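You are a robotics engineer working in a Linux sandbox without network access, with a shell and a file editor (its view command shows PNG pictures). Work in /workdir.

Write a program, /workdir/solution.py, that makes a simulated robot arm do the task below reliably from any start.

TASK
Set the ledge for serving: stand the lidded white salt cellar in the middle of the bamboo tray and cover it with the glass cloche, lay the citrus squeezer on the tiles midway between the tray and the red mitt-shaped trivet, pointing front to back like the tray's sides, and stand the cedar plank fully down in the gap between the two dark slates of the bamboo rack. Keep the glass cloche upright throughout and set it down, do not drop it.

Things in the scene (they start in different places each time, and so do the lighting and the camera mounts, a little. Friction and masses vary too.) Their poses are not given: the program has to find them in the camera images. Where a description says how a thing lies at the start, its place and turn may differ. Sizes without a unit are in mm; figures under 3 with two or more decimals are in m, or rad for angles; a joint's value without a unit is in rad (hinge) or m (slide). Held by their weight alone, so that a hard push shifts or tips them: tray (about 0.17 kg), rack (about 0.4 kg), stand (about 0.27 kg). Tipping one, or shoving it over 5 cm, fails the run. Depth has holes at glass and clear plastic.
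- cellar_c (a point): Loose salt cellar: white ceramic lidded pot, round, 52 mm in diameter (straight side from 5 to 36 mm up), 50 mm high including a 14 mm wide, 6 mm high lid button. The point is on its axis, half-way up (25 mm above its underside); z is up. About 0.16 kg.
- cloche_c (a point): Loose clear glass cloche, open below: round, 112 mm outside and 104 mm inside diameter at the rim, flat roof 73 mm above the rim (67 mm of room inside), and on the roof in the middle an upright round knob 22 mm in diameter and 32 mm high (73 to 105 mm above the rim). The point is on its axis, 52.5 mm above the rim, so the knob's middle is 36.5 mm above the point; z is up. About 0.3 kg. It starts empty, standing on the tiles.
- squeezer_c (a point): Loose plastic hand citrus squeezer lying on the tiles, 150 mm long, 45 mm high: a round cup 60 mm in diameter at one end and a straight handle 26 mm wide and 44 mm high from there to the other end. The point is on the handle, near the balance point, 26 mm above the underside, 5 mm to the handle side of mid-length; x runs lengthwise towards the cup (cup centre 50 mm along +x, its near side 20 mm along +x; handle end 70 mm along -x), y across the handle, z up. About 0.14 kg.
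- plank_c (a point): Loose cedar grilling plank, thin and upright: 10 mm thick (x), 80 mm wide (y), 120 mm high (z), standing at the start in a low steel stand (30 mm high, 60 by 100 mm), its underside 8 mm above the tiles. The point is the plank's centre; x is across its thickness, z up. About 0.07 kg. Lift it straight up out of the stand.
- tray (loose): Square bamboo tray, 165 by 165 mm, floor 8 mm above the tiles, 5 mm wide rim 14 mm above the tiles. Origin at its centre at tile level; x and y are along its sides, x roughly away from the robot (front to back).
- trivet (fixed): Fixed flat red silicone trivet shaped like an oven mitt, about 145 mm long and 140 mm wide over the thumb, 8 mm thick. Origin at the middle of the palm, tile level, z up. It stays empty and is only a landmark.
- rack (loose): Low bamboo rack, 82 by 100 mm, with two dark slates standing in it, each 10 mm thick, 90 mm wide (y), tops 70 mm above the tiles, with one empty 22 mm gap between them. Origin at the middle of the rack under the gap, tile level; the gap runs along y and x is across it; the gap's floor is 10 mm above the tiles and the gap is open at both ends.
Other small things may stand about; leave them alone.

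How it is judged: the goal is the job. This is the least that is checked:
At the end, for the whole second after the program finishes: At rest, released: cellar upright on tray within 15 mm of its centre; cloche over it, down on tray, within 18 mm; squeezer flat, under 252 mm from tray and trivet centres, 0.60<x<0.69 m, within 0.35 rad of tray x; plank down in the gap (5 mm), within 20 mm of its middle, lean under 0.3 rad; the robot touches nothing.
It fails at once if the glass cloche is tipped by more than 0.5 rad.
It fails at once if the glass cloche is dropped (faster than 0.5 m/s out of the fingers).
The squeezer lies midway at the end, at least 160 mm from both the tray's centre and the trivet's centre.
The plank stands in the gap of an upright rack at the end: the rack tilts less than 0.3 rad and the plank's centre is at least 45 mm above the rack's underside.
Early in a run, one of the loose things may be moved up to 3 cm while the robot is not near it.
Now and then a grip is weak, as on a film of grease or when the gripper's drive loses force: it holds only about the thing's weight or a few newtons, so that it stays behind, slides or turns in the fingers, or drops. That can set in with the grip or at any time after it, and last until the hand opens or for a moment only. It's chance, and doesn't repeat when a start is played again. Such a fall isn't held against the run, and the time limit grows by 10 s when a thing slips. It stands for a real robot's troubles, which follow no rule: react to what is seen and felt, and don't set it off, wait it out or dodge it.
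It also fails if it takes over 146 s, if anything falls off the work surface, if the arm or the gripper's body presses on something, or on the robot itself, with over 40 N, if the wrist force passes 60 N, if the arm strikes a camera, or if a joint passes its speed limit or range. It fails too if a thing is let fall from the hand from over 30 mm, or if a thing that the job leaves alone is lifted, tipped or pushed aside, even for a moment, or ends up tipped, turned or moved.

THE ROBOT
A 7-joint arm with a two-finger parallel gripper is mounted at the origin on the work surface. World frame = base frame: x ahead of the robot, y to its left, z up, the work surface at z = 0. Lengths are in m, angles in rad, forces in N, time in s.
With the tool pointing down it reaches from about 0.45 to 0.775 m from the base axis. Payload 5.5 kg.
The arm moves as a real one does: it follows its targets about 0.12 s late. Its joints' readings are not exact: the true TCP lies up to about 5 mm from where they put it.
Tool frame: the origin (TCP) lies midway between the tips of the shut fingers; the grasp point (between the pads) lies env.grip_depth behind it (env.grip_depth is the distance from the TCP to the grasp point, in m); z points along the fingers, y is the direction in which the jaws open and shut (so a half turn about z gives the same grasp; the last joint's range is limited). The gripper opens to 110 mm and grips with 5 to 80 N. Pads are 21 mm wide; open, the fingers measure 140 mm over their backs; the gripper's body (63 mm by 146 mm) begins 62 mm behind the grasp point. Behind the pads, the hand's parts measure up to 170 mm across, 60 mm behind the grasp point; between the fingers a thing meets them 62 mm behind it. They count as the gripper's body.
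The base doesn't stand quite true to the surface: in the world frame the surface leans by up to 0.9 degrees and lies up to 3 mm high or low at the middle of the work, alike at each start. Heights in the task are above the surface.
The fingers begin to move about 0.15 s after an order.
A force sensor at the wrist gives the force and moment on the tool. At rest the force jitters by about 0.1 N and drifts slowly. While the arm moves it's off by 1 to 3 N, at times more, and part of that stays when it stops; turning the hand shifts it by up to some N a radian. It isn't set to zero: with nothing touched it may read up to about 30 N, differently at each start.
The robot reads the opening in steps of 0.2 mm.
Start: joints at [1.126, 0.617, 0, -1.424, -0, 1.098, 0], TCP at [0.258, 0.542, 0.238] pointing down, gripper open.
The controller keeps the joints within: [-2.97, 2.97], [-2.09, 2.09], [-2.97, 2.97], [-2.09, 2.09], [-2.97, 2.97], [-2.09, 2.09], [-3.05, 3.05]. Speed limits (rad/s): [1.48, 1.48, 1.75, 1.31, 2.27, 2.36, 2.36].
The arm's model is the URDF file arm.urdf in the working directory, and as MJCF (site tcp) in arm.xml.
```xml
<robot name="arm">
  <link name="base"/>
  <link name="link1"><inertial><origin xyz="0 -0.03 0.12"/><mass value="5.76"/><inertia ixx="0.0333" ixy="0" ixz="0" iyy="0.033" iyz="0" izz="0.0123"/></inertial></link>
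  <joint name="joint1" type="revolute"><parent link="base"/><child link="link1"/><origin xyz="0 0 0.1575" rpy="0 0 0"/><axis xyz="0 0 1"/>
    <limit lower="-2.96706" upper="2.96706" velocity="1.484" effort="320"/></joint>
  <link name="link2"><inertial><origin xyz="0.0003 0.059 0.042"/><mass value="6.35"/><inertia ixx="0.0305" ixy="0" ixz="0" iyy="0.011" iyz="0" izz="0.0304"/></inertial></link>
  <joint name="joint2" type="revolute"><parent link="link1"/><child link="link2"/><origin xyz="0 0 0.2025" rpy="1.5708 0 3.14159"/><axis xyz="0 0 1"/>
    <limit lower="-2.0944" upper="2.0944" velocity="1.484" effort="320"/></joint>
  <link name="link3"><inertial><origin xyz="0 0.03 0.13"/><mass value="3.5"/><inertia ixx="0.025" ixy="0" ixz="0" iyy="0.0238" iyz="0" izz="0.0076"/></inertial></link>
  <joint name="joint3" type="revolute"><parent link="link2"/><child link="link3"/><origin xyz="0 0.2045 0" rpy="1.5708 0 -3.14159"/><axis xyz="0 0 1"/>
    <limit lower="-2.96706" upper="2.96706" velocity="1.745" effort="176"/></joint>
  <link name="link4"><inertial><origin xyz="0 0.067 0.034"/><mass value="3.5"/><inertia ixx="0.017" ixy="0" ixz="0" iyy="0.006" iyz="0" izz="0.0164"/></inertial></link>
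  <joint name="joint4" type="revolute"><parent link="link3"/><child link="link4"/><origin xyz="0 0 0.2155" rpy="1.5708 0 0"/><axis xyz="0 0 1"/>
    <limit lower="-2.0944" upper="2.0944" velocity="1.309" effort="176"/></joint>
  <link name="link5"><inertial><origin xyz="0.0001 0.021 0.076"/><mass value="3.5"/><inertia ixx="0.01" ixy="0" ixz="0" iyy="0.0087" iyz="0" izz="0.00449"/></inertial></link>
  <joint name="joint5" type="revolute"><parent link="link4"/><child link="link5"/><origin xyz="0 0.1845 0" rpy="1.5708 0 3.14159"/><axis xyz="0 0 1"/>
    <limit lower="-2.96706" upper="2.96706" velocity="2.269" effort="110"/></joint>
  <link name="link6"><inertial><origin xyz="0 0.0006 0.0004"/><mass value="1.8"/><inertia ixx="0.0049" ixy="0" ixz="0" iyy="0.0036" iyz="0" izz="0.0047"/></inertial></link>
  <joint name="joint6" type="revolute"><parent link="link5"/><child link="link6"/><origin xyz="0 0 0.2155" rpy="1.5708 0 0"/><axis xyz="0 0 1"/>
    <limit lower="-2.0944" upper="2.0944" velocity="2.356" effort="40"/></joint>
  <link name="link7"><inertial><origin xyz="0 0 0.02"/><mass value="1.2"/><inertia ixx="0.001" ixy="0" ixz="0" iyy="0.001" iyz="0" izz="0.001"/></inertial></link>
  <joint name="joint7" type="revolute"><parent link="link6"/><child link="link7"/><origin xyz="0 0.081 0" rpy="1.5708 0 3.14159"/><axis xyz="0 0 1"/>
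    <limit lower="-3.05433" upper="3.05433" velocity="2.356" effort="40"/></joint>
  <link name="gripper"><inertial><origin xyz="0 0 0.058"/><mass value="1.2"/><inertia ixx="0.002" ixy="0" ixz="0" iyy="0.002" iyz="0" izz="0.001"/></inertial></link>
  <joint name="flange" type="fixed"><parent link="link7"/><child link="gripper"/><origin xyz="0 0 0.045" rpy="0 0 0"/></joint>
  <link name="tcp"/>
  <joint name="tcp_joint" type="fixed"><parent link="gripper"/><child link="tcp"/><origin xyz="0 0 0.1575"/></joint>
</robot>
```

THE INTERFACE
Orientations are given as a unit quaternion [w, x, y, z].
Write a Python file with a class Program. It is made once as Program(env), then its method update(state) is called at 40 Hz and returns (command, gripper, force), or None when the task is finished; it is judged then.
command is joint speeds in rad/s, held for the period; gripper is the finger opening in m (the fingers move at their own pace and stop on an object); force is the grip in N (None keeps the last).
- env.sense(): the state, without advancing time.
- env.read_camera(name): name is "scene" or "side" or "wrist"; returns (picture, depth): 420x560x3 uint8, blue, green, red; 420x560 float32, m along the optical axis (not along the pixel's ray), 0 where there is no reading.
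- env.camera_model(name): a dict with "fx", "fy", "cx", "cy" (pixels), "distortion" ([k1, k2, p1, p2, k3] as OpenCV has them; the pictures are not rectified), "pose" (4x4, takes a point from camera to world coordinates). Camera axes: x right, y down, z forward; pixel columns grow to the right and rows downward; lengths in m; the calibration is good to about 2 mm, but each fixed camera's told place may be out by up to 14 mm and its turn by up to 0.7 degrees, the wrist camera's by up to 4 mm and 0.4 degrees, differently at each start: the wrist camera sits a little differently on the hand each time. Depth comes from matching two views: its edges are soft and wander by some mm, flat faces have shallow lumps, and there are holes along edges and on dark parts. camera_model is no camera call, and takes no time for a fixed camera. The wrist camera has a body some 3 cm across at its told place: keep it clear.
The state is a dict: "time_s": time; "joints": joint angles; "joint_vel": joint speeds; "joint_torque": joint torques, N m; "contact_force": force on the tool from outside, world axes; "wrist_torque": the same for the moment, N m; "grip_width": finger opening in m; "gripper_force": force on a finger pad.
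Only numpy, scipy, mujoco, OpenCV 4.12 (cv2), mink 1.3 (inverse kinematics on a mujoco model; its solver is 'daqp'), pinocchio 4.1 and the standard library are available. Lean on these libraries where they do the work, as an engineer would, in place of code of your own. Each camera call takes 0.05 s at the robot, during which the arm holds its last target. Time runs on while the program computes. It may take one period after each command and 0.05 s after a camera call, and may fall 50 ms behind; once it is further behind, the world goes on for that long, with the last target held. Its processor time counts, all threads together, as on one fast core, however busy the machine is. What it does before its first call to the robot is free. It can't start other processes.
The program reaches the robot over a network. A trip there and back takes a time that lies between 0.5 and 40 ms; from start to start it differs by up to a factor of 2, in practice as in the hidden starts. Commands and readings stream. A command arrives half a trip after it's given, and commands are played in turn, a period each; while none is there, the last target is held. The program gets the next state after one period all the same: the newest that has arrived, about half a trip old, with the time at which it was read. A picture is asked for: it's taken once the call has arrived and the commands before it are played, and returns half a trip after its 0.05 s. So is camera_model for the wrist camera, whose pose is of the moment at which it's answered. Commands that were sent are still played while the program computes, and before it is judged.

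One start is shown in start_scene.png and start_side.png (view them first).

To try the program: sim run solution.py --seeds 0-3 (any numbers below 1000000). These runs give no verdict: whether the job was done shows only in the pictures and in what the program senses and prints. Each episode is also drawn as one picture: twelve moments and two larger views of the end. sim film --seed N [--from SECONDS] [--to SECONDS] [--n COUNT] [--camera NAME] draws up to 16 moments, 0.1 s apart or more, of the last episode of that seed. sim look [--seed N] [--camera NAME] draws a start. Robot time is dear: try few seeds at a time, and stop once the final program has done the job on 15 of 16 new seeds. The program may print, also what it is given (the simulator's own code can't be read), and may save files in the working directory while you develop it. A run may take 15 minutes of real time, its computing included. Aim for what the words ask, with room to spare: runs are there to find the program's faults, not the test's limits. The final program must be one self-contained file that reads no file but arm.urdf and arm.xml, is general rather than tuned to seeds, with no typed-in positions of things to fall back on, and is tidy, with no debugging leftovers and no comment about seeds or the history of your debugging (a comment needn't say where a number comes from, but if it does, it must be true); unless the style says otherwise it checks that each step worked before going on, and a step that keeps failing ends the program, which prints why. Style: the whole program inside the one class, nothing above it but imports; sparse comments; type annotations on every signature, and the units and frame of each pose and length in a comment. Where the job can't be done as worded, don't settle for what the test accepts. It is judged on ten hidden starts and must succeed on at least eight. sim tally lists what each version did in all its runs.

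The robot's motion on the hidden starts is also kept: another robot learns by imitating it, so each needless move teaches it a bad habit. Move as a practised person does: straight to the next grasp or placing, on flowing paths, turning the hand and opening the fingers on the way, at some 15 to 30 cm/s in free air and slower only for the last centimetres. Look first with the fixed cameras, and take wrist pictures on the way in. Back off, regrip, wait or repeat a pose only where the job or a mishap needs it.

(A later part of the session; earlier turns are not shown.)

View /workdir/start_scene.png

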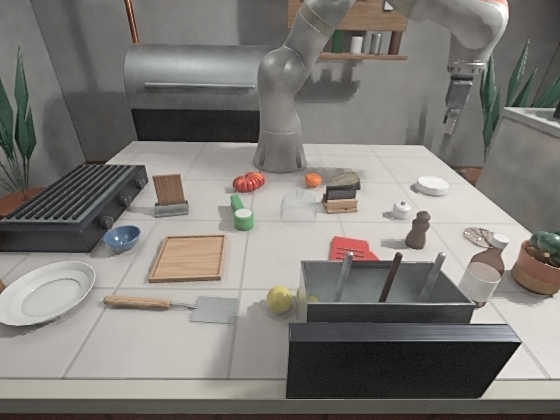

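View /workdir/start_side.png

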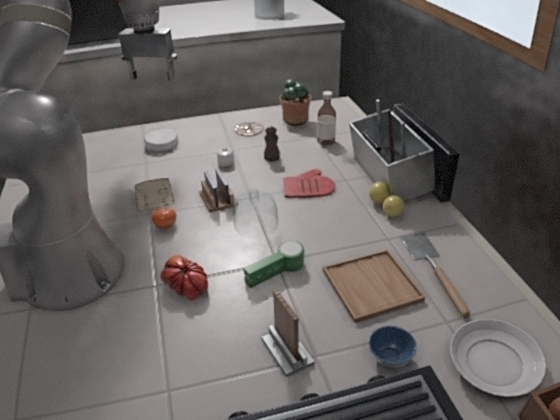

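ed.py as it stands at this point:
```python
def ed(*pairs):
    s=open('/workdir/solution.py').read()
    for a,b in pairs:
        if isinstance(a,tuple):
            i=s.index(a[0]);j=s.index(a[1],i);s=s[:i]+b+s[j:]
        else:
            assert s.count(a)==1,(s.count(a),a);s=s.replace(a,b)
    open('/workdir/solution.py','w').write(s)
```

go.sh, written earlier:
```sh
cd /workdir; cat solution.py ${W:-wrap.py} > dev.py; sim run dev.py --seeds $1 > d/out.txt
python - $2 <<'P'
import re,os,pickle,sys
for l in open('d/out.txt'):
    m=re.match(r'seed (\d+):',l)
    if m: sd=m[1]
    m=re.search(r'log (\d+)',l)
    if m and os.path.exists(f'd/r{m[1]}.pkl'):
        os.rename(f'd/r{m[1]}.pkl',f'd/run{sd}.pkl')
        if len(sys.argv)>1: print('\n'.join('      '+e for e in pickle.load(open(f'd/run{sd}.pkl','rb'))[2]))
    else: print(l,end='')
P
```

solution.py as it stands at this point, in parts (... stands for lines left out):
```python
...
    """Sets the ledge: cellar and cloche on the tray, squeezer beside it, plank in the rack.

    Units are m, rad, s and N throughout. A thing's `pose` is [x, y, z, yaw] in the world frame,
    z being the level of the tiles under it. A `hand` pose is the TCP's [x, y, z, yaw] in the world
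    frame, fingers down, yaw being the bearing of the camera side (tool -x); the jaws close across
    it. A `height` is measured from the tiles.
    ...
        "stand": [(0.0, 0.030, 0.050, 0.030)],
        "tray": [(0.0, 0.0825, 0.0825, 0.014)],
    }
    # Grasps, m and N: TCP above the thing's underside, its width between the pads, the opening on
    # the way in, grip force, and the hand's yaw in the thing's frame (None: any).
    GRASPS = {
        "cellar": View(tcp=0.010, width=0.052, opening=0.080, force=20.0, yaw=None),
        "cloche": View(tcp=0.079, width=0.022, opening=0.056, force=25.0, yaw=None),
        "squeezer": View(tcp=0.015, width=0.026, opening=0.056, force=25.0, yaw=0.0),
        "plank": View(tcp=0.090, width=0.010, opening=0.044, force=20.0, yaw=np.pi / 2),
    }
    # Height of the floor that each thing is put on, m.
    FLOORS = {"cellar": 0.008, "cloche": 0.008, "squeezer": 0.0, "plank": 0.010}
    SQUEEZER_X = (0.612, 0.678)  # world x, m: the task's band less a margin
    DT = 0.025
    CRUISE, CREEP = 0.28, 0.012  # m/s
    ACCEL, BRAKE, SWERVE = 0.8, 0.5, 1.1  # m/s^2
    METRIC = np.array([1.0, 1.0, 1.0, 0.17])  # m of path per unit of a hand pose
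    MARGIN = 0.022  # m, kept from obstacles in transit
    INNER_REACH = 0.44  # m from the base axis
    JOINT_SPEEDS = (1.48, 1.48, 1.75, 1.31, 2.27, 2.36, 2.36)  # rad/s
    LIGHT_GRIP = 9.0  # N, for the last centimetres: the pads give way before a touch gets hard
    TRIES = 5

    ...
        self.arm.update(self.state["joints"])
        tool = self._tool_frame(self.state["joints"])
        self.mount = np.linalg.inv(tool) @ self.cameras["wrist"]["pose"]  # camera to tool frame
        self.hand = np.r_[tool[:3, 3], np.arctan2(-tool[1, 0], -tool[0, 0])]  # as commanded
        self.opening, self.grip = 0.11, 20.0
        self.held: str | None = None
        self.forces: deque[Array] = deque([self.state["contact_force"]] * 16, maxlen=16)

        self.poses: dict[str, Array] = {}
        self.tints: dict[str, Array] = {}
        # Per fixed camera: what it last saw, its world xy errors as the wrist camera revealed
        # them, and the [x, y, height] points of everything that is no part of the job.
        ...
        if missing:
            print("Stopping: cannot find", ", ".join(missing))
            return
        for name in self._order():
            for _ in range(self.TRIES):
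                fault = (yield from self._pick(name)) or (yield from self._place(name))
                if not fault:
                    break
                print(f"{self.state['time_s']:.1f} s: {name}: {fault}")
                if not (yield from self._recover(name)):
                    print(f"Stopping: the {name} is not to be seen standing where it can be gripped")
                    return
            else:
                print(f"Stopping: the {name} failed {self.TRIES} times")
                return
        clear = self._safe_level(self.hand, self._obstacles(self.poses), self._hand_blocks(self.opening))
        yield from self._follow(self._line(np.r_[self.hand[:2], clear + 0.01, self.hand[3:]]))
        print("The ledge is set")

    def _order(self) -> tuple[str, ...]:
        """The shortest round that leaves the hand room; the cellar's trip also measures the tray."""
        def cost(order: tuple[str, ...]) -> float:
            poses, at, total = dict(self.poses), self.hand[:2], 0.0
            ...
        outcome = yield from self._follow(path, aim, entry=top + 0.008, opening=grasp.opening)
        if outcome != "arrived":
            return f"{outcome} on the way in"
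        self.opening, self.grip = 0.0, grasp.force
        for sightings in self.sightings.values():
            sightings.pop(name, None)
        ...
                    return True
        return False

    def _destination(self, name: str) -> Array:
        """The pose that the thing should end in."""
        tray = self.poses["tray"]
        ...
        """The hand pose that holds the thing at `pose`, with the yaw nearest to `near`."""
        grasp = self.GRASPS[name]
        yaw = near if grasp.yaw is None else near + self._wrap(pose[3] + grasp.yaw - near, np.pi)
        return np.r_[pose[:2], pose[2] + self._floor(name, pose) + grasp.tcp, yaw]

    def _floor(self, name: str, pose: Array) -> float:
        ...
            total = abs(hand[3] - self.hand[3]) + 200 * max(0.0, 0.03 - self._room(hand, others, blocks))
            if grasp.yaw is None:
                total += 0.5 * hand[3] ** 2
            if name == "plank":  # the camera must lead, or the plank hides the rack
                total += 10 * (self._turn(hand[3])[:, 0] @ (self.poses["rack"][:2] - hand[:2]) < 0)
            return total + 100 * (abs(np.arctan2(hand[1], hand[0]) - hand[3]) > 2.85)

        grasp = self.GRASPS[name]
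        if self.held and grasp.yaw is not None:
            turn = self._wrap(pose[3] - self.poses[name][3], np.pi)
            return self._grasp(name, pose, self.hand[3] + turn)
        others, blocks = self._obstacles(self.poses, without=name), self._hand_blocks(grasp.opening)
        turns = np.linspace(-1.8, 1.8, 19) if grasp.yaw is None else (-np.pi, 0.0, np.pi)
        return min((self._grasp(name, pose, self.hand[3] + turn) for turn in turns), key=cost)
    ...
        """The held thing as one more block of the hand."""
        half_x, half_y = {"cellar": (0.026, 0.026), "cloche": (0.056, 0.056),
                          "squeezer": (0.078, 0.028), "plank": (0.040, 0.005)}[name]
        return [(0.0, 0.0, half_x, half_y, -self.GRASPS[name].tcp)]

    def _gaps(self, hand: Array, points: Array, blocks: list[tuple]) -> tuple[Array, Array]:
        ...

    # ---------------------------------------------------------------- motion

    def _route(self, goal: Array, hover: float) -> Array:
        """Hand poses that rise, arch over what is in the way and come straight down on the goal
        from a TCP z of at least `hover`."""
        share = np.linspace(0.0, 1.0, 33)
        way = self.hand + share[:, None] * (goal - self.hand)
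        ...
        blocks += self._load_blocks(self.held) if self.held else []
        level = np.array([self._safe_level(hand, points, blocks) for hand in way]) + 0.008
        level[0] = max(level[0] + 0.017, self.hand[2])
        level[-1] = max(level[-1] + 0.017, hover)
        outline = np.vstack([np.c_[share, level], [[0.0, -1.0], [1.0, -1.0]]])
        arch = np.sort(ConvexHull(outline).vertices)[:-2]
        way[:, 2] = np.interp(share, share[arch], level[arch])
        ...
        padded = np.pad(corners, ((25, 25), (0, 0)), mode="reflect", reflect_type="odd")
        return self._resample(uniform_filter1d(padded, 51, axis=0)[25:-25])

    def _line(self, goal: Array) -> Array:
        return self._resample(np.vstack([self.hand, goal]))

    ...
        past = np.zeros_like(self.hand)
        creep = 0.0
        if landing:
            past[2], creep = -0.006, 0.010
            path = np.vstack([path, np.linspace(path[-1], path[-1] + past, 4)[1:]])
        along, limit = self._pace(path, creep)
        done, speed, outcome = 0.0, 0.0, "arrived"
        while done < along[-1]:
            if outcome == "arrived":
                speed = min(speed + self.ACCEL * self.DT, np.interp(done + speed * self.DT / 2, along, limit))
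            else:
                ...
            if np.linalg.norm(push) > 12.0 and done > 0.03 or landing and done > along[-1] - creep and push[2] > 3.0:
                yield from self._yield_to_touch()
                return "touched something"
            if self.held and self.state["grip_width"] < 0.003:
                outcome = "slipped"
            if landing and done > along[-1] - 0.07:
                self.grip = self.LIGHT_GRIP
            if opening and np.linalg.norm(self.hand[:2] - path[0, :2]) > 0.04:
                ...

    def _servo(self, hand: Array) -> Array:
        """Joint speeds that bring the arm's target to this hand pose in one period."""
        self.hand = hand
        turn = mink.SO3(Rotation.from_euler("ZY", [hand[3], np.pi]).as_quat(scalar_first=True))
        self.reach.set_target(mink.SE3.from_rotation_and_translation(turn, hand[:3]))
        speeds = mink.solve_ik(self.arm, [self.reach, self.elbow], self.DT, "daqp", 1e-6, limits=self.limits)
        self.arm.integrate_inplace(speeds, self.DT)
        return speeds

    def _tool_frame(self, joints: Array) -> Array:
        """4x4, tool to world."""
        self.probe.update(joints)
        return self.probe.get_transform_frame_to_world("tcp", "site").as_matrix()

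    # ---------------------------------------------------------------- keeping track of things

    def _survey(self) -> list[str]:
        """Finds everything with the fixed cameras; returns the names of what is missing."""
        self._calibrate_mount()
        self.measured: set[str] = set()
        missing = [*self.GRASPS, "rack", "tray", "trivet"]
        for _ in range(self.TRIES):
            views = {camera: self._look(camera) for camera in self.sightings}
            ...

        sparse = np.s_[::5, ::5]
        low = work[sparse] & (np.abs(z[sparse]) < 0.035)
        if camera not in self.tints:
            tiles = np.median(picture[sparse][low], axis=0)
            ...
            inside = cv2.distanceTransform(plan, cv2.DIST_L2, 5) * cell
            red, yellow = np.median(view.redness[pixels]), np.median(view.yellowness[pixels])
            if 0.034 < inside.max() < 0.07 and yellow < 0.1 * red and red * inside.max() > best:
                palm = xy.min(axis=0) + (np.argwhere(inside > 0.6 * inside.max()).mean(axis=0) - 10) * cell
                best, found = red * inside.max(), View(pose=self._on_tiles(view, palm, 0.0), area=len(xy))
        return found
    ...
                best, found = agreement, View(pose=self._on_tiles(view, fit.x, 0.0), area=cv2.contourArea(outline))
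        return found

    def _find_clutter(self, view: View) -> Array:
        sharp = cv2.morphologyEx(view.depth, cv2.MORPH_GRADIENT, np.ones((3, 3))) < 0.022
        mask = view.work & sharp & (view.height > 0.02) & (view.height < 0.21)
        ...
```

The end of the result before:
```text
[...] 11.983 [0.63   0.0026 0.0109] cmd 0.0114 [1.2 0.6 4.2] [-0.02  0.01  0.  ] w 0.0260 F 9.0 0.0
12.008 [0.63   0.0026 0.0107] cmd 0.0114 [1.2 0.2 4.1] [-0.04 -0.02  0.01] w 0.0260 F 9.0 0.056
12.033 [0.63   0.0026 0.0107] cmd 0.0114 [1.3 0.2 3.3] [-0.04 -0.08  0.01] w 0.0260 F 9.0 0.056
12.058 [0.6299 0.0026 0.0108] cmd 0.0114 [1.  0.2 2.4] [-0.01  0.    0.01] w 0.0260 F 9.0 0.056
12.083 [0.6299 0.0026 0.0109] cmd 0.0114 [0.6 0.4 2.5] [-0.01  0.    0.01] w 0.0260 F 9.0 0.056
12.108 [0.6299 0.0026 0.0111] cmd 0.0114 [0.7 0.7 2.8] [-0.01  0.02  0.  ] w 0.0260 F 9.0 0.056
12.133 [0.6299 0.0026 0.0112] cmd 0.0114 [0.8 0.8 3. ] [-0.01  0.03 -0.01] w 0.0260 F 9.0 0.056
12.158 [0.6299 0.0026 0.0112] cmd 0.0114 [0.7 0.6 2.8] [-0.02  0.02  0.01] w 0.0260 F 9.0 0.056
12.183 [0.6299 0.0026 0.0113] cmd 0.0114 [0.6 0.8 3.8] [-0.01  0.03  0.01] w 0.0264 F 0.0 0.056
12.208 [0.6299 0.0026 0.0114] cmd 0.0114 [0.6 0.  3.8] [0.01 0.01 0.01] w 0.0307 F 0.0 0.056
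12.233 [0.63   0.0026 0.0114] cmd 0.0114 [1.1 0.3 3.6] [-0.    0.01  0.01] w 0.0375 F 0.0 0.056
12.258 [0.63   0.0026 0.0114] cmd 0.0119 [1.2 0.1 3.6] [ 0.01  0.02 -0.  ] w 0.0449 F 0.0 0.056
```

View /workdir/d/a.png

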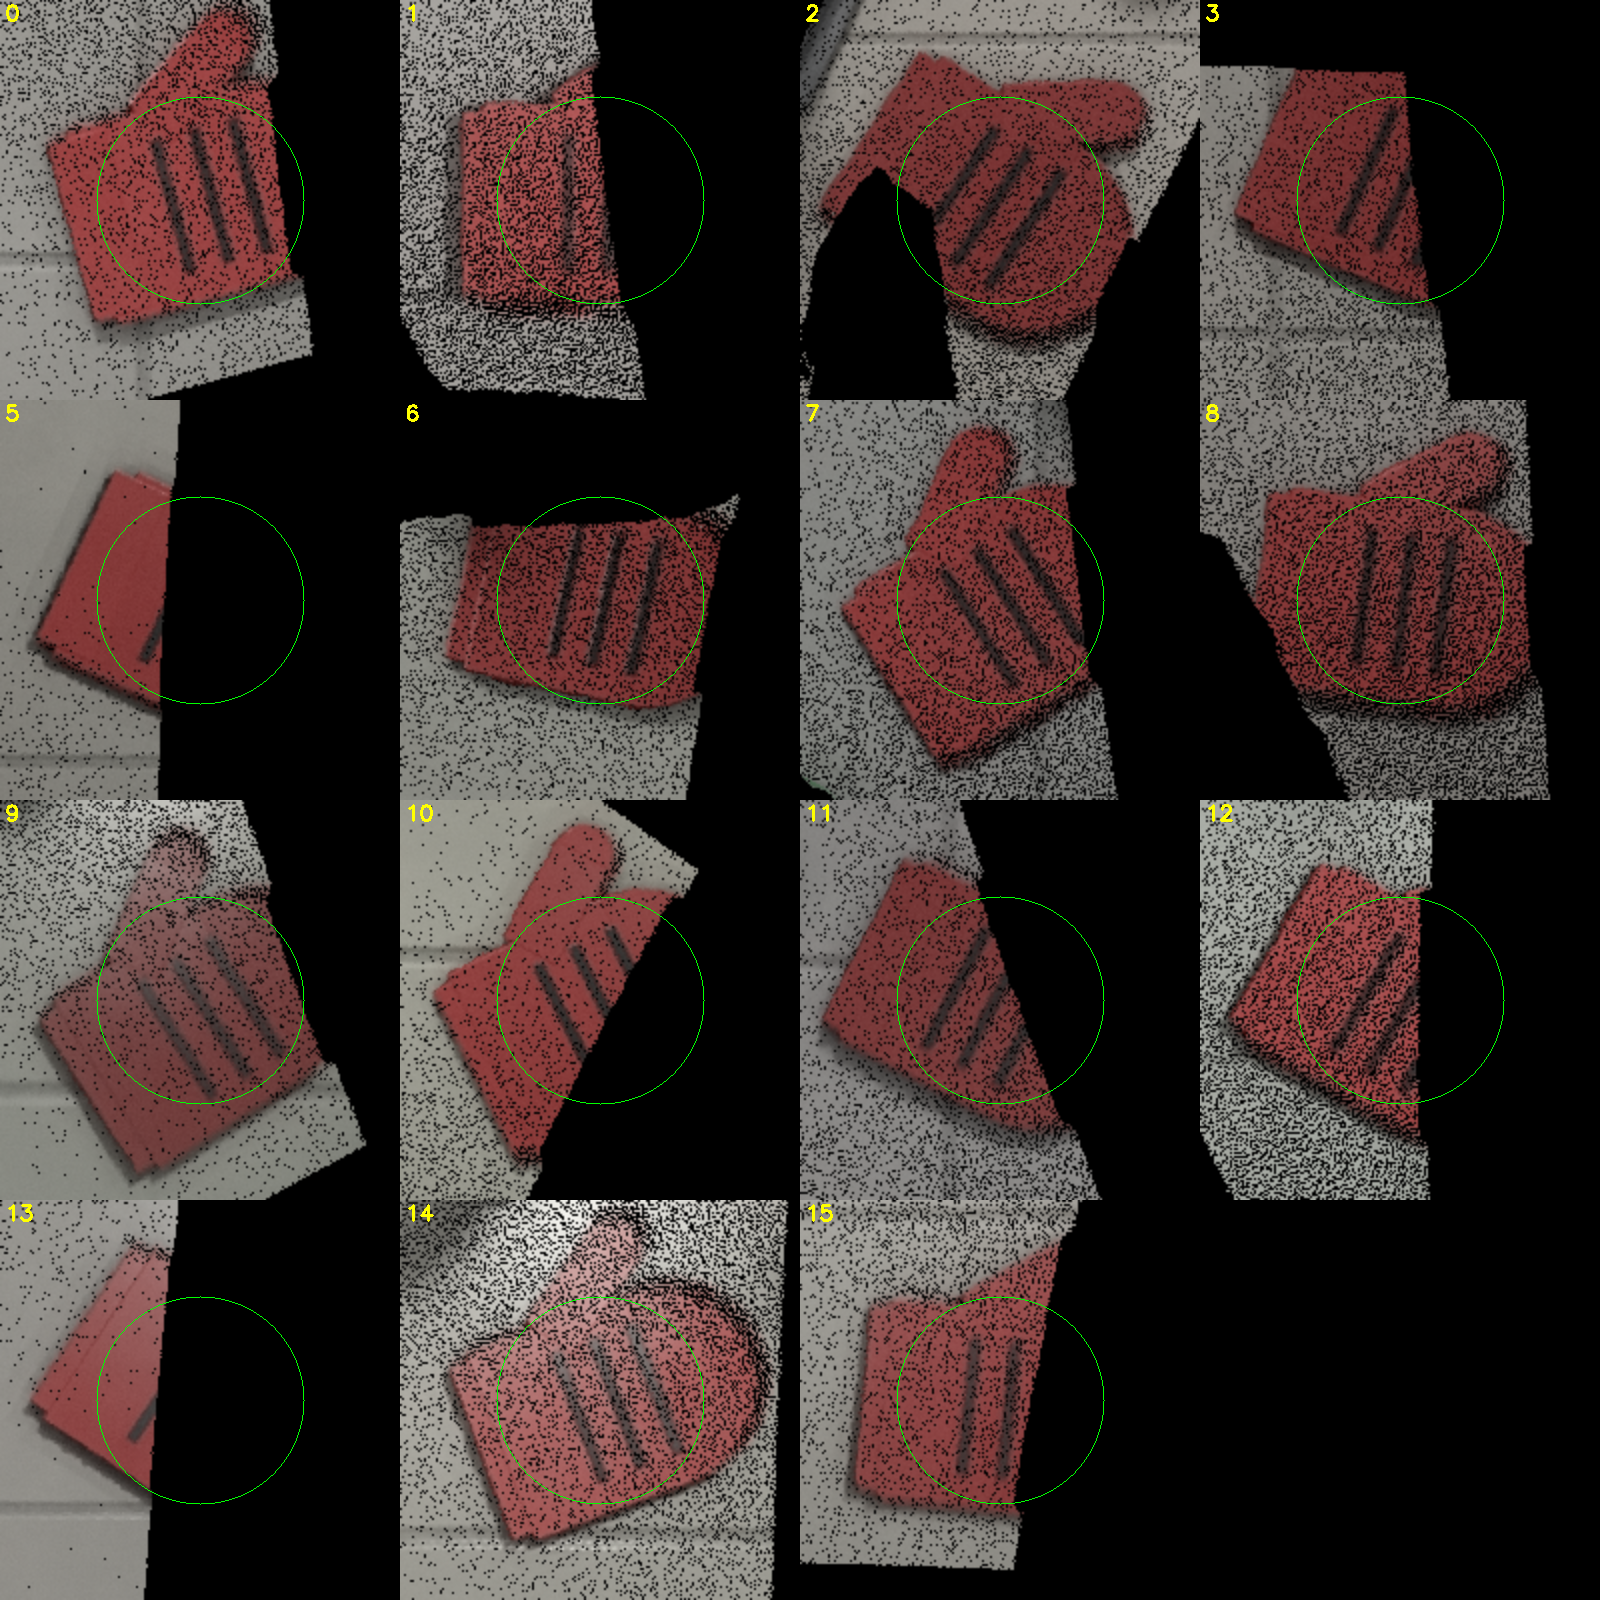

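```bash
cd /workdir; cp solution.py d/v1.py; python - <<'E'
from ed import ed
ed((('    z being the level','    """\n\n    # Upright'),'''    z being the level of the tiles under it. A `hand` pose is the TCP's [x, y, z, yaw, lean, roll] in
    the world frame: yaw is the bearing of the camera side (tool -x), the jaws close across it, and
    with no lean (about tool y, positive lowers the camera) or roll the fingers point straight down.
    A `height` is measured from the tiles.
'''),
('opening=0.080, force=20.0, ','opening=0.080, '),('0.022, opening=0.056, force=25.0, ','0.022, opening=0.056, '),('0.026, opening=0.056, force=25.0, ','0.026, opening=0.056, '),('opening=0.044, force=20.0, ','opening=0.056, '),
('# Grasps, m and N:','# Grasps, m:'),('the way in, grip force, and','the way in, and'),
('[1.0, 1.0, 1.0, 0.17]','[1.0, 1.0, 1.0, 0.17, 0.35, 0.35]'),
('    LIGHT_GRIP =','    GRIP = 18.0  # N\n    LIGHT_GRIP ='),
('-tool[0, 0])]  # as','-tool[0, 0]), 0.0, 0.0]  # as'),
('0.11, 20.0\n        self.held: str | None = None\n','0.11, self.GRIP\n        self.held: str | None = None\n        self.sag = 0.0  # m that the held thing may have slid down in the fingers\n'),
('        self.measured: set[str] = set()\n',''),
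('        self.tints:','        self.measured: set[str] = set()  # by the wrist camera\n        self.tints:'),
(('        for name in self._order():','    def _order'),'''        for name in self._order():
            for _ in range(self.TRIES):
                fault = None if self.held else (yield from self._pick(name))
                fault = fault or (yield from self._place(name))
                if not fault:
                    break
                print(f"{self.state['time_s']:.1f} s: {name}: {fault}")
                if not (yield from self._recover(name)):
                    print(f"Stopping: the {name} is not to be seen in a pose that the hand can take it from")
                    return
            else:
                print(f"Stopping: the {name} failed {self.TRIES} times")
                return
        clear = self._safe_level(self.hand, self._obstacles(self.poses), self._hand_blocks(self.opening))
        yield from self._follow(self._line(self._at_level(clear + 0.01)))
        print("The ledge is set")

'''),
(('        self.opening, self.grip = 0.0, grasp.force','    def _destination'),'''        return (yield from self._close_on(name, grasp.width))

    def _close_on(self, name: str, width: float) -> Generator[Array, None, str | None]:
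        """Shuts the fingers, glancing at the rest of the ledge meanwhile."""
        self.opening, self.grip = 0.0, self.GRIP
        for sightings in self.sightings.values():
            sightings.pop(name, None)
        yield self._servo(self.hand)
        self._review()
        yield from self._wait(0.6, lambda: self.state["gripper_force"] > 0.8 * self.GRIP)
        yield from self._wait(0.05)
        if abs(self.state["grip_width"] - width) > 0.005:
            return f"the fingers closed to {self.state['grip_width'] * 1000:.0f} mm"
        if self.state["gripper_force"] < 0.4 * self.GRIP:
            return "the grip is weak"
        self.held, self.sag = name, 0.0
        return None

    def _place(self, name: str) -> Generator[Array, None, str | None]:
        """Sets the held thing down where it belongs; returns what went wrong, if anything."""
        def aim(view: View) -> Array | None:
            if not self._measure(support, view):
                return None
            return self._grasp(name, self._destination(name), goal[3])

        # What to look at on the way in; from how far above the goal, and where to be lined up, m.
        support, hover, entry = {"cellar": ("tray", 0.11, 0.025),
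                                 "plank": ("rack", 0.135, 0.075)}.get(name, (None, 0.0, 0.0))
        if self.hand[4]:  # the plank, picked up from lying flat
            support, goal = None, np.r_[self.poses["rack"] + [0, 0, 0.105, 0], np.pi / 2 - self.SCOOP, 0.0]
            path = self._route(goal, 0.0, lowest=0.26)
        else:
            goal = self._best_grasp(name, self._destination(name))
            path = self._route(goal, goal[2] + hover + self.sag)
        outcome = yield from self._follow(path, aim if support else None, goal[2] + entry + self.sag, landing=True)
        if outcome == "slipped":
            return "slipped in the fingers"
        target = self._destination(name)
        above = self.hand[2] - goal[2]
        if (outcome == "not seen" or np.linalg.norm(self.hand[:2] - target[:2]) > 0.008
                or above > {"cellar": 0.045, "squeezer": 0.07}.get(name, 0.032)):
            return f"{outcome} short of its place"
        if name == "squeezer" and above > 0.008:
            yield from self._lay_flat(goal)

        width = self.state["grip_width"]
        self.opening, self.held = max(self.GRASPS[name].opening, width + 0.024), None
        yield from self._wait(1.0, lambda: self.state["grip_width"] > width + 0.016)
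        self.poses[name] = target
        if not self._measure(name, self._look("wrist")):
            return "not seen standing in its place"
        off = self.poses[name] - target
        if np.linalg.norm(off[:2]) > (0.016 if name == "plank" else 0.008) or name == "squeezer" and abs(off[3]) > 0.15:
            return f"left {np.linalg.norm(off[:2]) * 1000:.0f} mm from its place or askew"
        return None

    def _lay_flat(self, goal: Array) -> Iterator[Array]:
        """Lowers a thing that touched with one end first, letting it swivel between the pads."""
        self.grip = 5.0
        yield from self._wait(0.25)
        rest = self.state["contact_force"]
        for hand in np.linspace(self.hand, goal, 2 + int((self.hand[2] - goal[2]) / 0.001)):
            if np.linalg.norm(self.state["contact_force"] - rest) > 18.0:
                yield from self._yield_to_touch()
                return
            yield self._servo(hand)

    def _recover(self, name: str) -> Generator[Array, None, bool]:
        """Gets ready for another try: backs off with the thing if it is still held, else finds it again."""
        yield from self._wait(0.4 if self.held else 0.1)
        if self.held and self.state["grip_width"] > 0.003:
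            self.grip = self.GRIP
            self.sag = 0.036 * (self.state["grip_width"] < self.GRASPS[name].width - 0.003)
            yield from self._follow(self._line(self._at_level(self.hand[2] + 0.04)))
            if name == "plank" and not self.hand[4]:
                back = np.r_[self.hand[:2] - 0.06 * self._turn(self.hand[3])[:, 0], 0.26, self.hand[3:]]
                yield from self._follow(self._route(back, 0.0))
            self._review()
            return True

        self.opening, self.held = max(self.GRASPS[name].opening, min(0.11, self.state["grip_width"] + 0.02)), None
        yield from self._wait(0.4)
        for level in (self.hand[2], 0.28):
            yield from self._follow(self._line(self._at_level(level)))
            for camera in ("wrist", "scene", "side"):
                view = self._look(camera)
                if seen := self._find(name, view):
                    self.poses[name] = self._corrected(seen.pose, camera)
                    return True
                if name == "plank" and (fallen := self._find_fallen_plank(view)):
                    return (yield from self._scoop_plank(fallen.centre[:2] + self._camera_error(camera)))
        return False

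    def _scoop_plank(self, near: Array) -> Generator[Array, None, bool]:
        """Takes the plank lying at world xy `near` by its long edges, the hand leaning over one end
        so that leaning the other way stands the plank up."""
        def look_down(xy: Array) -> Generator[Array, None, View]:
            yield from self._follow(self._route(np.r_[xy, 0.2, self.hand[3], 0.0, 0.0], 0.0, lowest=0.2))
            return self._look("wrist")

        def grasp(axis: Array) -> Array:
            fingers = np.sin(self.SCOOP) * axis - np.cos(self.SCOOP) * fallen.normal
            jaws = np.cross(fallen.normal, axis)
            angles = Rotation.from_matrix(np.c_[np.cross(fingers, jaws), jaws, -fingers]).as_euler("ZYX")
            tcp = fallen.centre - 0.035 * axis - 0.001 * fallen.normal
            bearing = np.arctan2(tcp[1], tcp[0])
            return np.r_[tcp, bearing + self._wrap(angles[0] - bearing, 2 * np.pi), angles[1:]]

        del self.poses["plank"]
        if not self._measure("rack", (yield from look_down(self.poses["rack"][:2]))):
            return False
        self.opening = 0.105
        fallen = self._find_fallen_plank((yield from look_down(near)))
        if not fallen:
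            return False
        others = self._obstacles(self.poses)
        for goal in sorted((grasp(fallen.axis), grasp(-fallen.axis)),
                           key=lambda hand: -self._room(hand, others, self.LEANING_BLOCKS)):
            path = self._route(goal, 0.0, lowest=0.16)
            if self._room(goal, others, self.LEANING_BLOCKS) > 0.0 and self._reachable(path):
                return (yield from self._follow(path)) == "arrived" and not (yield from self._close_on("plank", 0.08))
        return False

'''),
('    SQUEEZER_X =','''    SCOOP = 0.85  # rad that the hand leans to take a fallen plank
    # Fingers, body and wrist at that lean, as in _hand_blocks.
    LEANING_BLOCKS = [(-0.025, 0.0, 0.035, 0.070, -0.005), (-0.09, 0.0, 0.045, 0.085, 0.02),
                      (-0.21, 0.0, 0.09, 0.07, 0.065)]
    SQUEEZER_X ='''),
(('    # Height of the floor that','    SCOOP ='),''),
('+ grasp.tcp, yaw]','+ grasp.tcp, yaw, 0.0, 0.0]'),
('''            if name == "plank":  # the camera''','''            if name == "squeezer":  # camera over the cup, which ends up pointing away from the base
                total += 3 * (np.cos(hand[3] - pose[3]) < 0)
            if name == "plank":  # the camera'''),
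('turn = self._wrap(pose[3] - self.poses[name][3], np.pi)','turn = self._wrap(pose[3] - self.poses[name][3], np.pi if name == "plank" else 2 * np.pi)'),
('return self._grasp(name, pose, self.hand[3] + turn)\n','return self._grasp(name, pose, self._wrap(self.hand[3] + turn, 2 * np.pi))\n'),
('hover: float) -> Array:','hover: float, lowest: float = 0.0) -> Array:'),
('from a TCP z of at least `hover`."""','from a TCP z of at least `hover`, having travelled at a z of at least `lowest`."""'),
('        outline = np.vstack([np.c_[share','        level = np.maximum(level, lowest)\n        outline = np.vstack([np.c_[share'),
('level[-1] + 0.017, hover)','level[-1] + 0.017, hover, goal[2])'),
('-self.GRASPS[name].tcp)]','-self.GRASPS[name].tcp - self.sag)]'),
('    def _line(self','''    def _at_level(self, z: float) -> Array:
        return np.r_[self.hand[:2], z, self.hand[3:]]

    def _line(self'''),
('past[2], creep = -0.006, 0.010','past[2], creep = -0.009, 0.013 + self.sag'),
('path[-1] + past, 4)','path[-1] + past, 5)'),
('done > along[-1] - 0.07:','done > along[-1] - creep - 0.016:'),
('        done, speed, outcome = 0.0, 0.0, "arrived"\n','        done, speed, outcome = 0.0, 0.0, "arrived"\n        width = self.state["grip_width"]\n'),
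('if self.held and self.state["grip_width"] < 0.003:','if self.held and self.state["grip_width"] < width - 0.004:'),
(('        self.hand = hand\n        turn','    def _tool_frame'),'''        self.hand = hand
        return self._step(self.arm, hand)

    def _step(self, arm: mink.Configuration, hand: Array) -> Array:
        turn = Rotation.from_euler("ZYX", hand[3:]) * Rotation.from_euler("Y", np.pi)
        self.reach.set_target(mink.SE3(np.r_[turn.as_quat(scalar_first=True), hand[:3]]))
        speeds = mink.solve_ik(arm, [self.reach, self.elbow], self.DT, "daqp", 1e-6, limits=self.limits)
        arm.integrate_inplace(speeds, self.DT)
        return speeds

    def _reachable(self, path: Array) -> bool:
        self.probe.update(self.arm.q)
        for hand in path[::3]:
            self._step(self.probe, hand)
            if np.linalg.norm(self.reach.compute_error(self.probe)) > 0.01:
                return False
        return True

'''),
('    def _find_clutter','''    def _find_fallen_plank(self, view: View) -> View | None:
        """The centre, long axis and normal of a lying plank's upper face, world frame."""
        mask = view.warm & (view.yellowness > 0.2 * view.redness) & (view.height > 0.004) & (view.height < 0.08)
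        for name, half in (("tray", (0.087, 0.087)), ("rack", (0.044, 0.053))):
            pose = self.poses[name]
            mask &= (np.abs((np.dstack([view.x, view.y]) - pose[:2]) @ self._turn(pose[3])) > half).any(axis=2)
        for pixels in self._clusters(view, mask):
            points = np.c_[view.x[pixels], view.y[pixels], view.height[pixels]]
            points[:, 2] += points[:, :2] @ view.plane[:2] + view.plane[2]
            axes = np.linalg.eigh(np.cov(points.T))[1]
            local = (points @ axes).astype(np.float32)
            middle, sides, angle = cv2.minAreaRect(local[:, 1:].copy())
            if np.abs(np.sort(sides) - [0.083, 0.123]).max() < 0.014 and abs(axes[2, 0]) > 0.8:
                axis = axes[:, 1:] @ self._turn(np.radians(angle))[:, np.argmax(sides)]
                return View(centre=axes @ np.r_[np.median(local[:, 0]), middle], axis=axis,
                            normal=axes[:, 0] * np.sign(axes[2, 0]))
        return None

    def _find_clutter'''),
('inside > 0.6 * inside.max()','inside > 0.7 * inside.max()'),
('''            support, goal = None, np.r_[self.poses["rack"] + [0, 0, 0.105, 0], np.pi / 2 - self.SCOOP, 0.0]
''','''            rack = self.poses["rack"]
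            tcp = rack[:3] + np.r_[0.004 * self._turn(rack[3])[:, 0], 0.105]
            support, goal = None, np.r_[tcp, rack[3], np.pi / 2 - self.SCOOP, 0.0]
'''))
E
cat wrap.py > inj.py; cat >> inj.py <<'E'

import json
Logged=Program
class Program(Logged):
    # test only: loosen the fingers at a set time after each grip
    def __init__(s,env):
        Logged.__init__(s,env);s.plan=json.load(open('d/plan.json'));s.t0=None;s.until=-1
    def update(s,st):
        r=Logged.update(s,st);t=st['time_s']
        if r is None: return r
        if not s.held: s.t0=None
        elif s.t0 is None: s.t0=t
        elif s.held in s.plan and t>s.t0+s.plan[s.held][0]:
            s.until=t+s.plan.pop(s.held)[1];s.w=st['grip_width']+.001;s.note('INJECT',s.held)
        return (r[0],s.w,r[2]) if t<s.until else r
E
echo '{"cellar":[0,0.22],"cloche":[0,0.6],"squeezer":[0,0.6],"plank":[0,0.6]}' > d/plan.json; W=inj.py bash go.sh 7-8 v | grep -v "follow arrived"
```

```text
seed 7: ran (41.97 s, 0.8 s of it while the program computed)
  peaks (forces smoothed over 0.04 s; joint_speed as a share of its limit): {'wrist_N': 15.98, 'joint_speed': 0.61}
  printed:
      3.81 measure cellar True pic 3 [ 0.3828 -0.3127  0.0009  0.    ] d [ 5.4 -5.1  0.9  0. ] cpu 0.004
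      4.71 REVIEW moved rack [0.0224 0.0066 0.     0.    ]
      4.91 INJECT cellar
      5.48 follow slipped [ 0.4165 -0.2999  0.0889  0.326   0.      0.    ] push [2.2 1.3 3.3] w 0.0041
      8.12 measure cellar True pic 10 [ 0.381  -0.311   0.0013  0.    ] d [-0.9 -0.4  1.3  0. ] cpu 0.0025
      10.91 measure tray True pic 13 [ 0.6447 -0.2178 -0.0019 -0.0771] d [ 3.5 -3.4 -1.9 -4. ] cpu 0.0156
      11.96 follow touched something [ 0.6446 -0.2177  0.0165  0.326   0.      0.    ] push [-3.6  1.8 18.9] w 0.0512
      12.28 measure cellar True pic 14 [ 0.6466 -0.2166 -0.0016 -0.0771] d [2.  1.2 0.3 0. ] cpu 0.0038
      13.86 measure plank True pic 15 [ 4.277e-01 -1.750e-01  1.000e-04  5.870e-02] d [ 4.9  2.4  0.1 48.9] cpu 0.0107
      15.01 INJECT plank
      15.96 follow slipped [ 0.4392 -0.033   0.2038  1.561   0.      0.    ] push [-0.8  2.8  1.2] w 0.0004
      17.59 measure plank True pic 20 [ 0.4278 -0.173   0.      0.0699] d [ -2.7   1.7   0.  -55. ] cpu 0.0079
      20.86 measure rack True pic 23 [ 0.3875  0.3125 -0.0047 -0.1756] d [-9.  -6.2 -4.7  1.7] cpu 0.0079
      21.91 follow touched something [0.3874 0.3125 0.0965 1.3952 0.     0.    ] push [-0.6  1.  18.8] w 0.01
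      22.23 measure plank True pic 24 [ 0.3886  0.3125 -0.0049 -0.1785] d [ 1.1 -0.  -0.2 -2.9] cpu 0.0054
      23.88 measure squeezer True pic 25 [ 0.4449  0.1686 -0.0032 -0.3892] d [ 1.  -6.2 -3.2 -9.5] cpu 0.0236
      24.93 INJECT squeezer
      25.88 follow slipped [ 0.5588  0.0914  0.1308 -0.2167  0.      0.    ] push [ 2.3 -0.7 -1.8] w 0.001
      27.57 measure squeezer True pic 31 [ 0.4457  0.1677 -0.003  -0.3781] d [ 0.3 -6.3 -3.  66.5] cpu 0.0233
      30.95 follow touched something [ 0.651   0.0289  0.0123 -0.0771  0.      0.    ] push [-0.3 -0.5  2.1] w 0.026
      31.27 measure squeezer True pic 34 [ 0.6508  0.03   -0.004  -0.0853] d [-0.2  1.1 -0.3 -8.3] cpu 0.0199
      32.33 measure cloche True pic 35 [ 0.5025  0.01   -0.0022  0.    ] d [ 3.3 -3.5 -2.2  0. ] cpu 0.004
      33.42 INJECT cloche
      34.38 follow slipped [ 0.5647 -0.0897  0.1726 -0.0771  0.      0.    ] push [ 2.9 -3.4 -1.7] w 0.0006
      35.85 measure cloche True pic 39 [ 0.5001  0.0115 -0.0019  0.    ] d [-0.7  0.7 -1.9  0. ] cpu 0.004
      39.12 follow touched something [ 0.6446 -0.2177  0.086  -0.0771  0.      0.    ] push [-2.6  1.3 20.9] w 0.0217
      39.44 measure cloche True pic 42 [ 0.6469 -0.2186 -0.0014  0.    ] d [ 2.2 -0.8  0.6 77.1] cpu 0.0039
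      40.07 errors {'scene': {'cellar': [5.0, -5.0], 'tray': [1.0, -6.0], 'plank': [6.0, -3.0], 'rack': [-4.0, -11.0], 'squeezer': [4.0, -12.0], 'cloche': [7.0, -10.0]}, 'side': {'cellar': [1.0, -0.0], 'tray': [4.0, -4.0], 'plank': [6.0, -7.0], 'rack': [4.0, -15.0], 'squeezer': [4.0, -9.0], 'cloche': [3.0, -6.0]}}
    5.5 s: cellar: slipped in the fingers
    16.0 s: plank: slipped in the fingers
    25.9 s: squeezer: slipped in the fingers
    34.4 s: cloche: slipped in the fingers
    The ledge is set
seed 8: ran (42.73 s, 0.89 s of it while the program computed)
  peaks (forces smoothed over 0.04 s; joint_speed as a share of its limit): {'wrist_N': 18.86, 'joint_speed': 0.68}
  printed:
      2.00 measure cellar True pic 3 [ 0.4724  0.2151 -0.0047  0.    ] d [ 4.5  2.  -4.7  0. ] cpu 0.0035
      3.10 INJECT cellar
      3.67 follow slipped [0.514  0.2198 0.086  0.926  0.     0.    ] push [4.1 0.6 4.7] w 0.0041
      6.27 measure cellar True pic 11 [ 0.4711  0.2145 -0.0046  0.    ] d [-14.3  -2.   -4.6   0. ] cpu 0.0
      8.78 measure tray True pic 14 [ 0.6216  0.2437 -0.0072  0.0763] d [-6.  11.  -7.2 10.3] cpu 0.0176
      9.83 follow touched something [0.6215 0.2436 0.0119 0.926  0.     0.    ] push [-4.9 -2.4 22.9] w 0.0517
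      10.15 measure cellar True pic 15 [ 0.6224  0.2458 -0.0062  0.0763] d [0.9 2.1 0.9 0. ] cpu 0.0
      11.82 measure squeezer True pic 16 [ 0.4313  0.4148 -0.007  -0.4434] d [-14.7  -2.3  -7.  -14. ] cpu 0.0239
      12.92 INJECT squeezer
      13.87 follow slipped [ 0.499   0.2898  0.0926 -0.2714  0.      0.    ] push [ 0.4 -2.7  0.2] w 0.001
      16.95 measure squeezer True pic 23 [ 0.4297  0.4147 -0.0079 -0.4597] d [-1.8  1.4 -7.9 16.6] cpu 0.024
      20.85 follow touched something [0.6359 0.0371 0.0099 0.0763 0.     0.    ] push [-4.4 -0.2 21.1] w 0.026
      21.17 measure squeezer True pic 26 [ 0.6372  0.0379 -0.0041  0.0763] d [1.2 0.8 2.  0. ] cpu 0.0199
      23.43 measure plank True pic 27 [ 4.242e-01 -3.080e-01  3.000e-04  2.170e-01] d [-4.9  5.9  0.3  2.7] cpu 0.008
      24.56 INJECT plank
      25.51 follow slipped [ 0.4535 -0.1803  0.2293  1.6343  0.      0.    ] push [-0.1  5.  -1.3] w 0.0004
      27.12 measure plank True pic 32 [ 4.240e-01 -3.074e-01 -3.000e-04  2.107e-01] d [ -2.8   7.3  -0.3 169. ] cpu 0.008
      29.84 measure rack True pic 35 [ 0.4869  0.0043 -0.0032 -0.2266] d [ -8.7   0.8  -3.2 -69.4] cpu 0.008
      30.89 follow touched something [0.4869 0.0043 0.0977 1.3442 0.     0.    ] push [-0.1  5.5 19.1] w 0.01
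      31.20 measure plank True pic 36 [ 0.4886  0.0043 -0.0028 -0.2247] d [1.6 0.1 0.4 1.9] cpu 0.008
      32.26 measure cloche True pic 37 [ 0.4124 -0.1403 -0.0009  0.    ] d [ 2.9  0.3 -0.9  0. ] cpu 0.004
      33.33 INJECT cloche
      34.28 follow slipped [ 0.4591 -0.0545  0.2387  0.9442  0.      0.    ] push [ 1.4  4.2 -0. ] w 0.0006
      35.73 measure cloche True pic 41 [ 0.4102 -0.1412 -0.0016  0.    ] d [ 0.2 -0.5 -1.6  0. ] cpu 0.0036
      39.88 follow touched something [0.6215 0.2436 0.0797 0.9442 0.     0.    ] push [-3.9 -1.  22.2] w 0.0217
      40.19 measure cloche True pic 44 [ 0.6225  0.2446 -0.0063  0.    ] d [  1.    0.9   0.8 -76.3] cpu 0.0037
      40.84 errors {'scene': {'cellar': [5.0, 2.0], 'tray': [-9.0, -2.0], 'squeezer': [-15.0, -2.0], 'plank': [-14.0, 4.0], 'rack': [-20.0, 1.0], 'cloche': [-11.0, 1.0]}, 'side': {'cellar': [11.0, 20.0], 'tray': [-1.0, 21.0], 'squeezer': [-5.0, 14.0], 'plank': [-1.0, 18.0], 'rack': [-3.0, 12.0], 'cloche': [-4.0, 15.0]}}
    3.7 s: cellar: slipped in the fingers
    13.9 s: squeezer: slipped in the fingers
    25.5 s: plank: slipped in the fingers
    34.3 s: cloche: slipped in the fingers
    The ledge is set
seed 7 drawn, picture: /workdir/pics/film_36_7.png
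seed 8 drawn, picture: /workdir/pics/film_36_8.png
2 run
```

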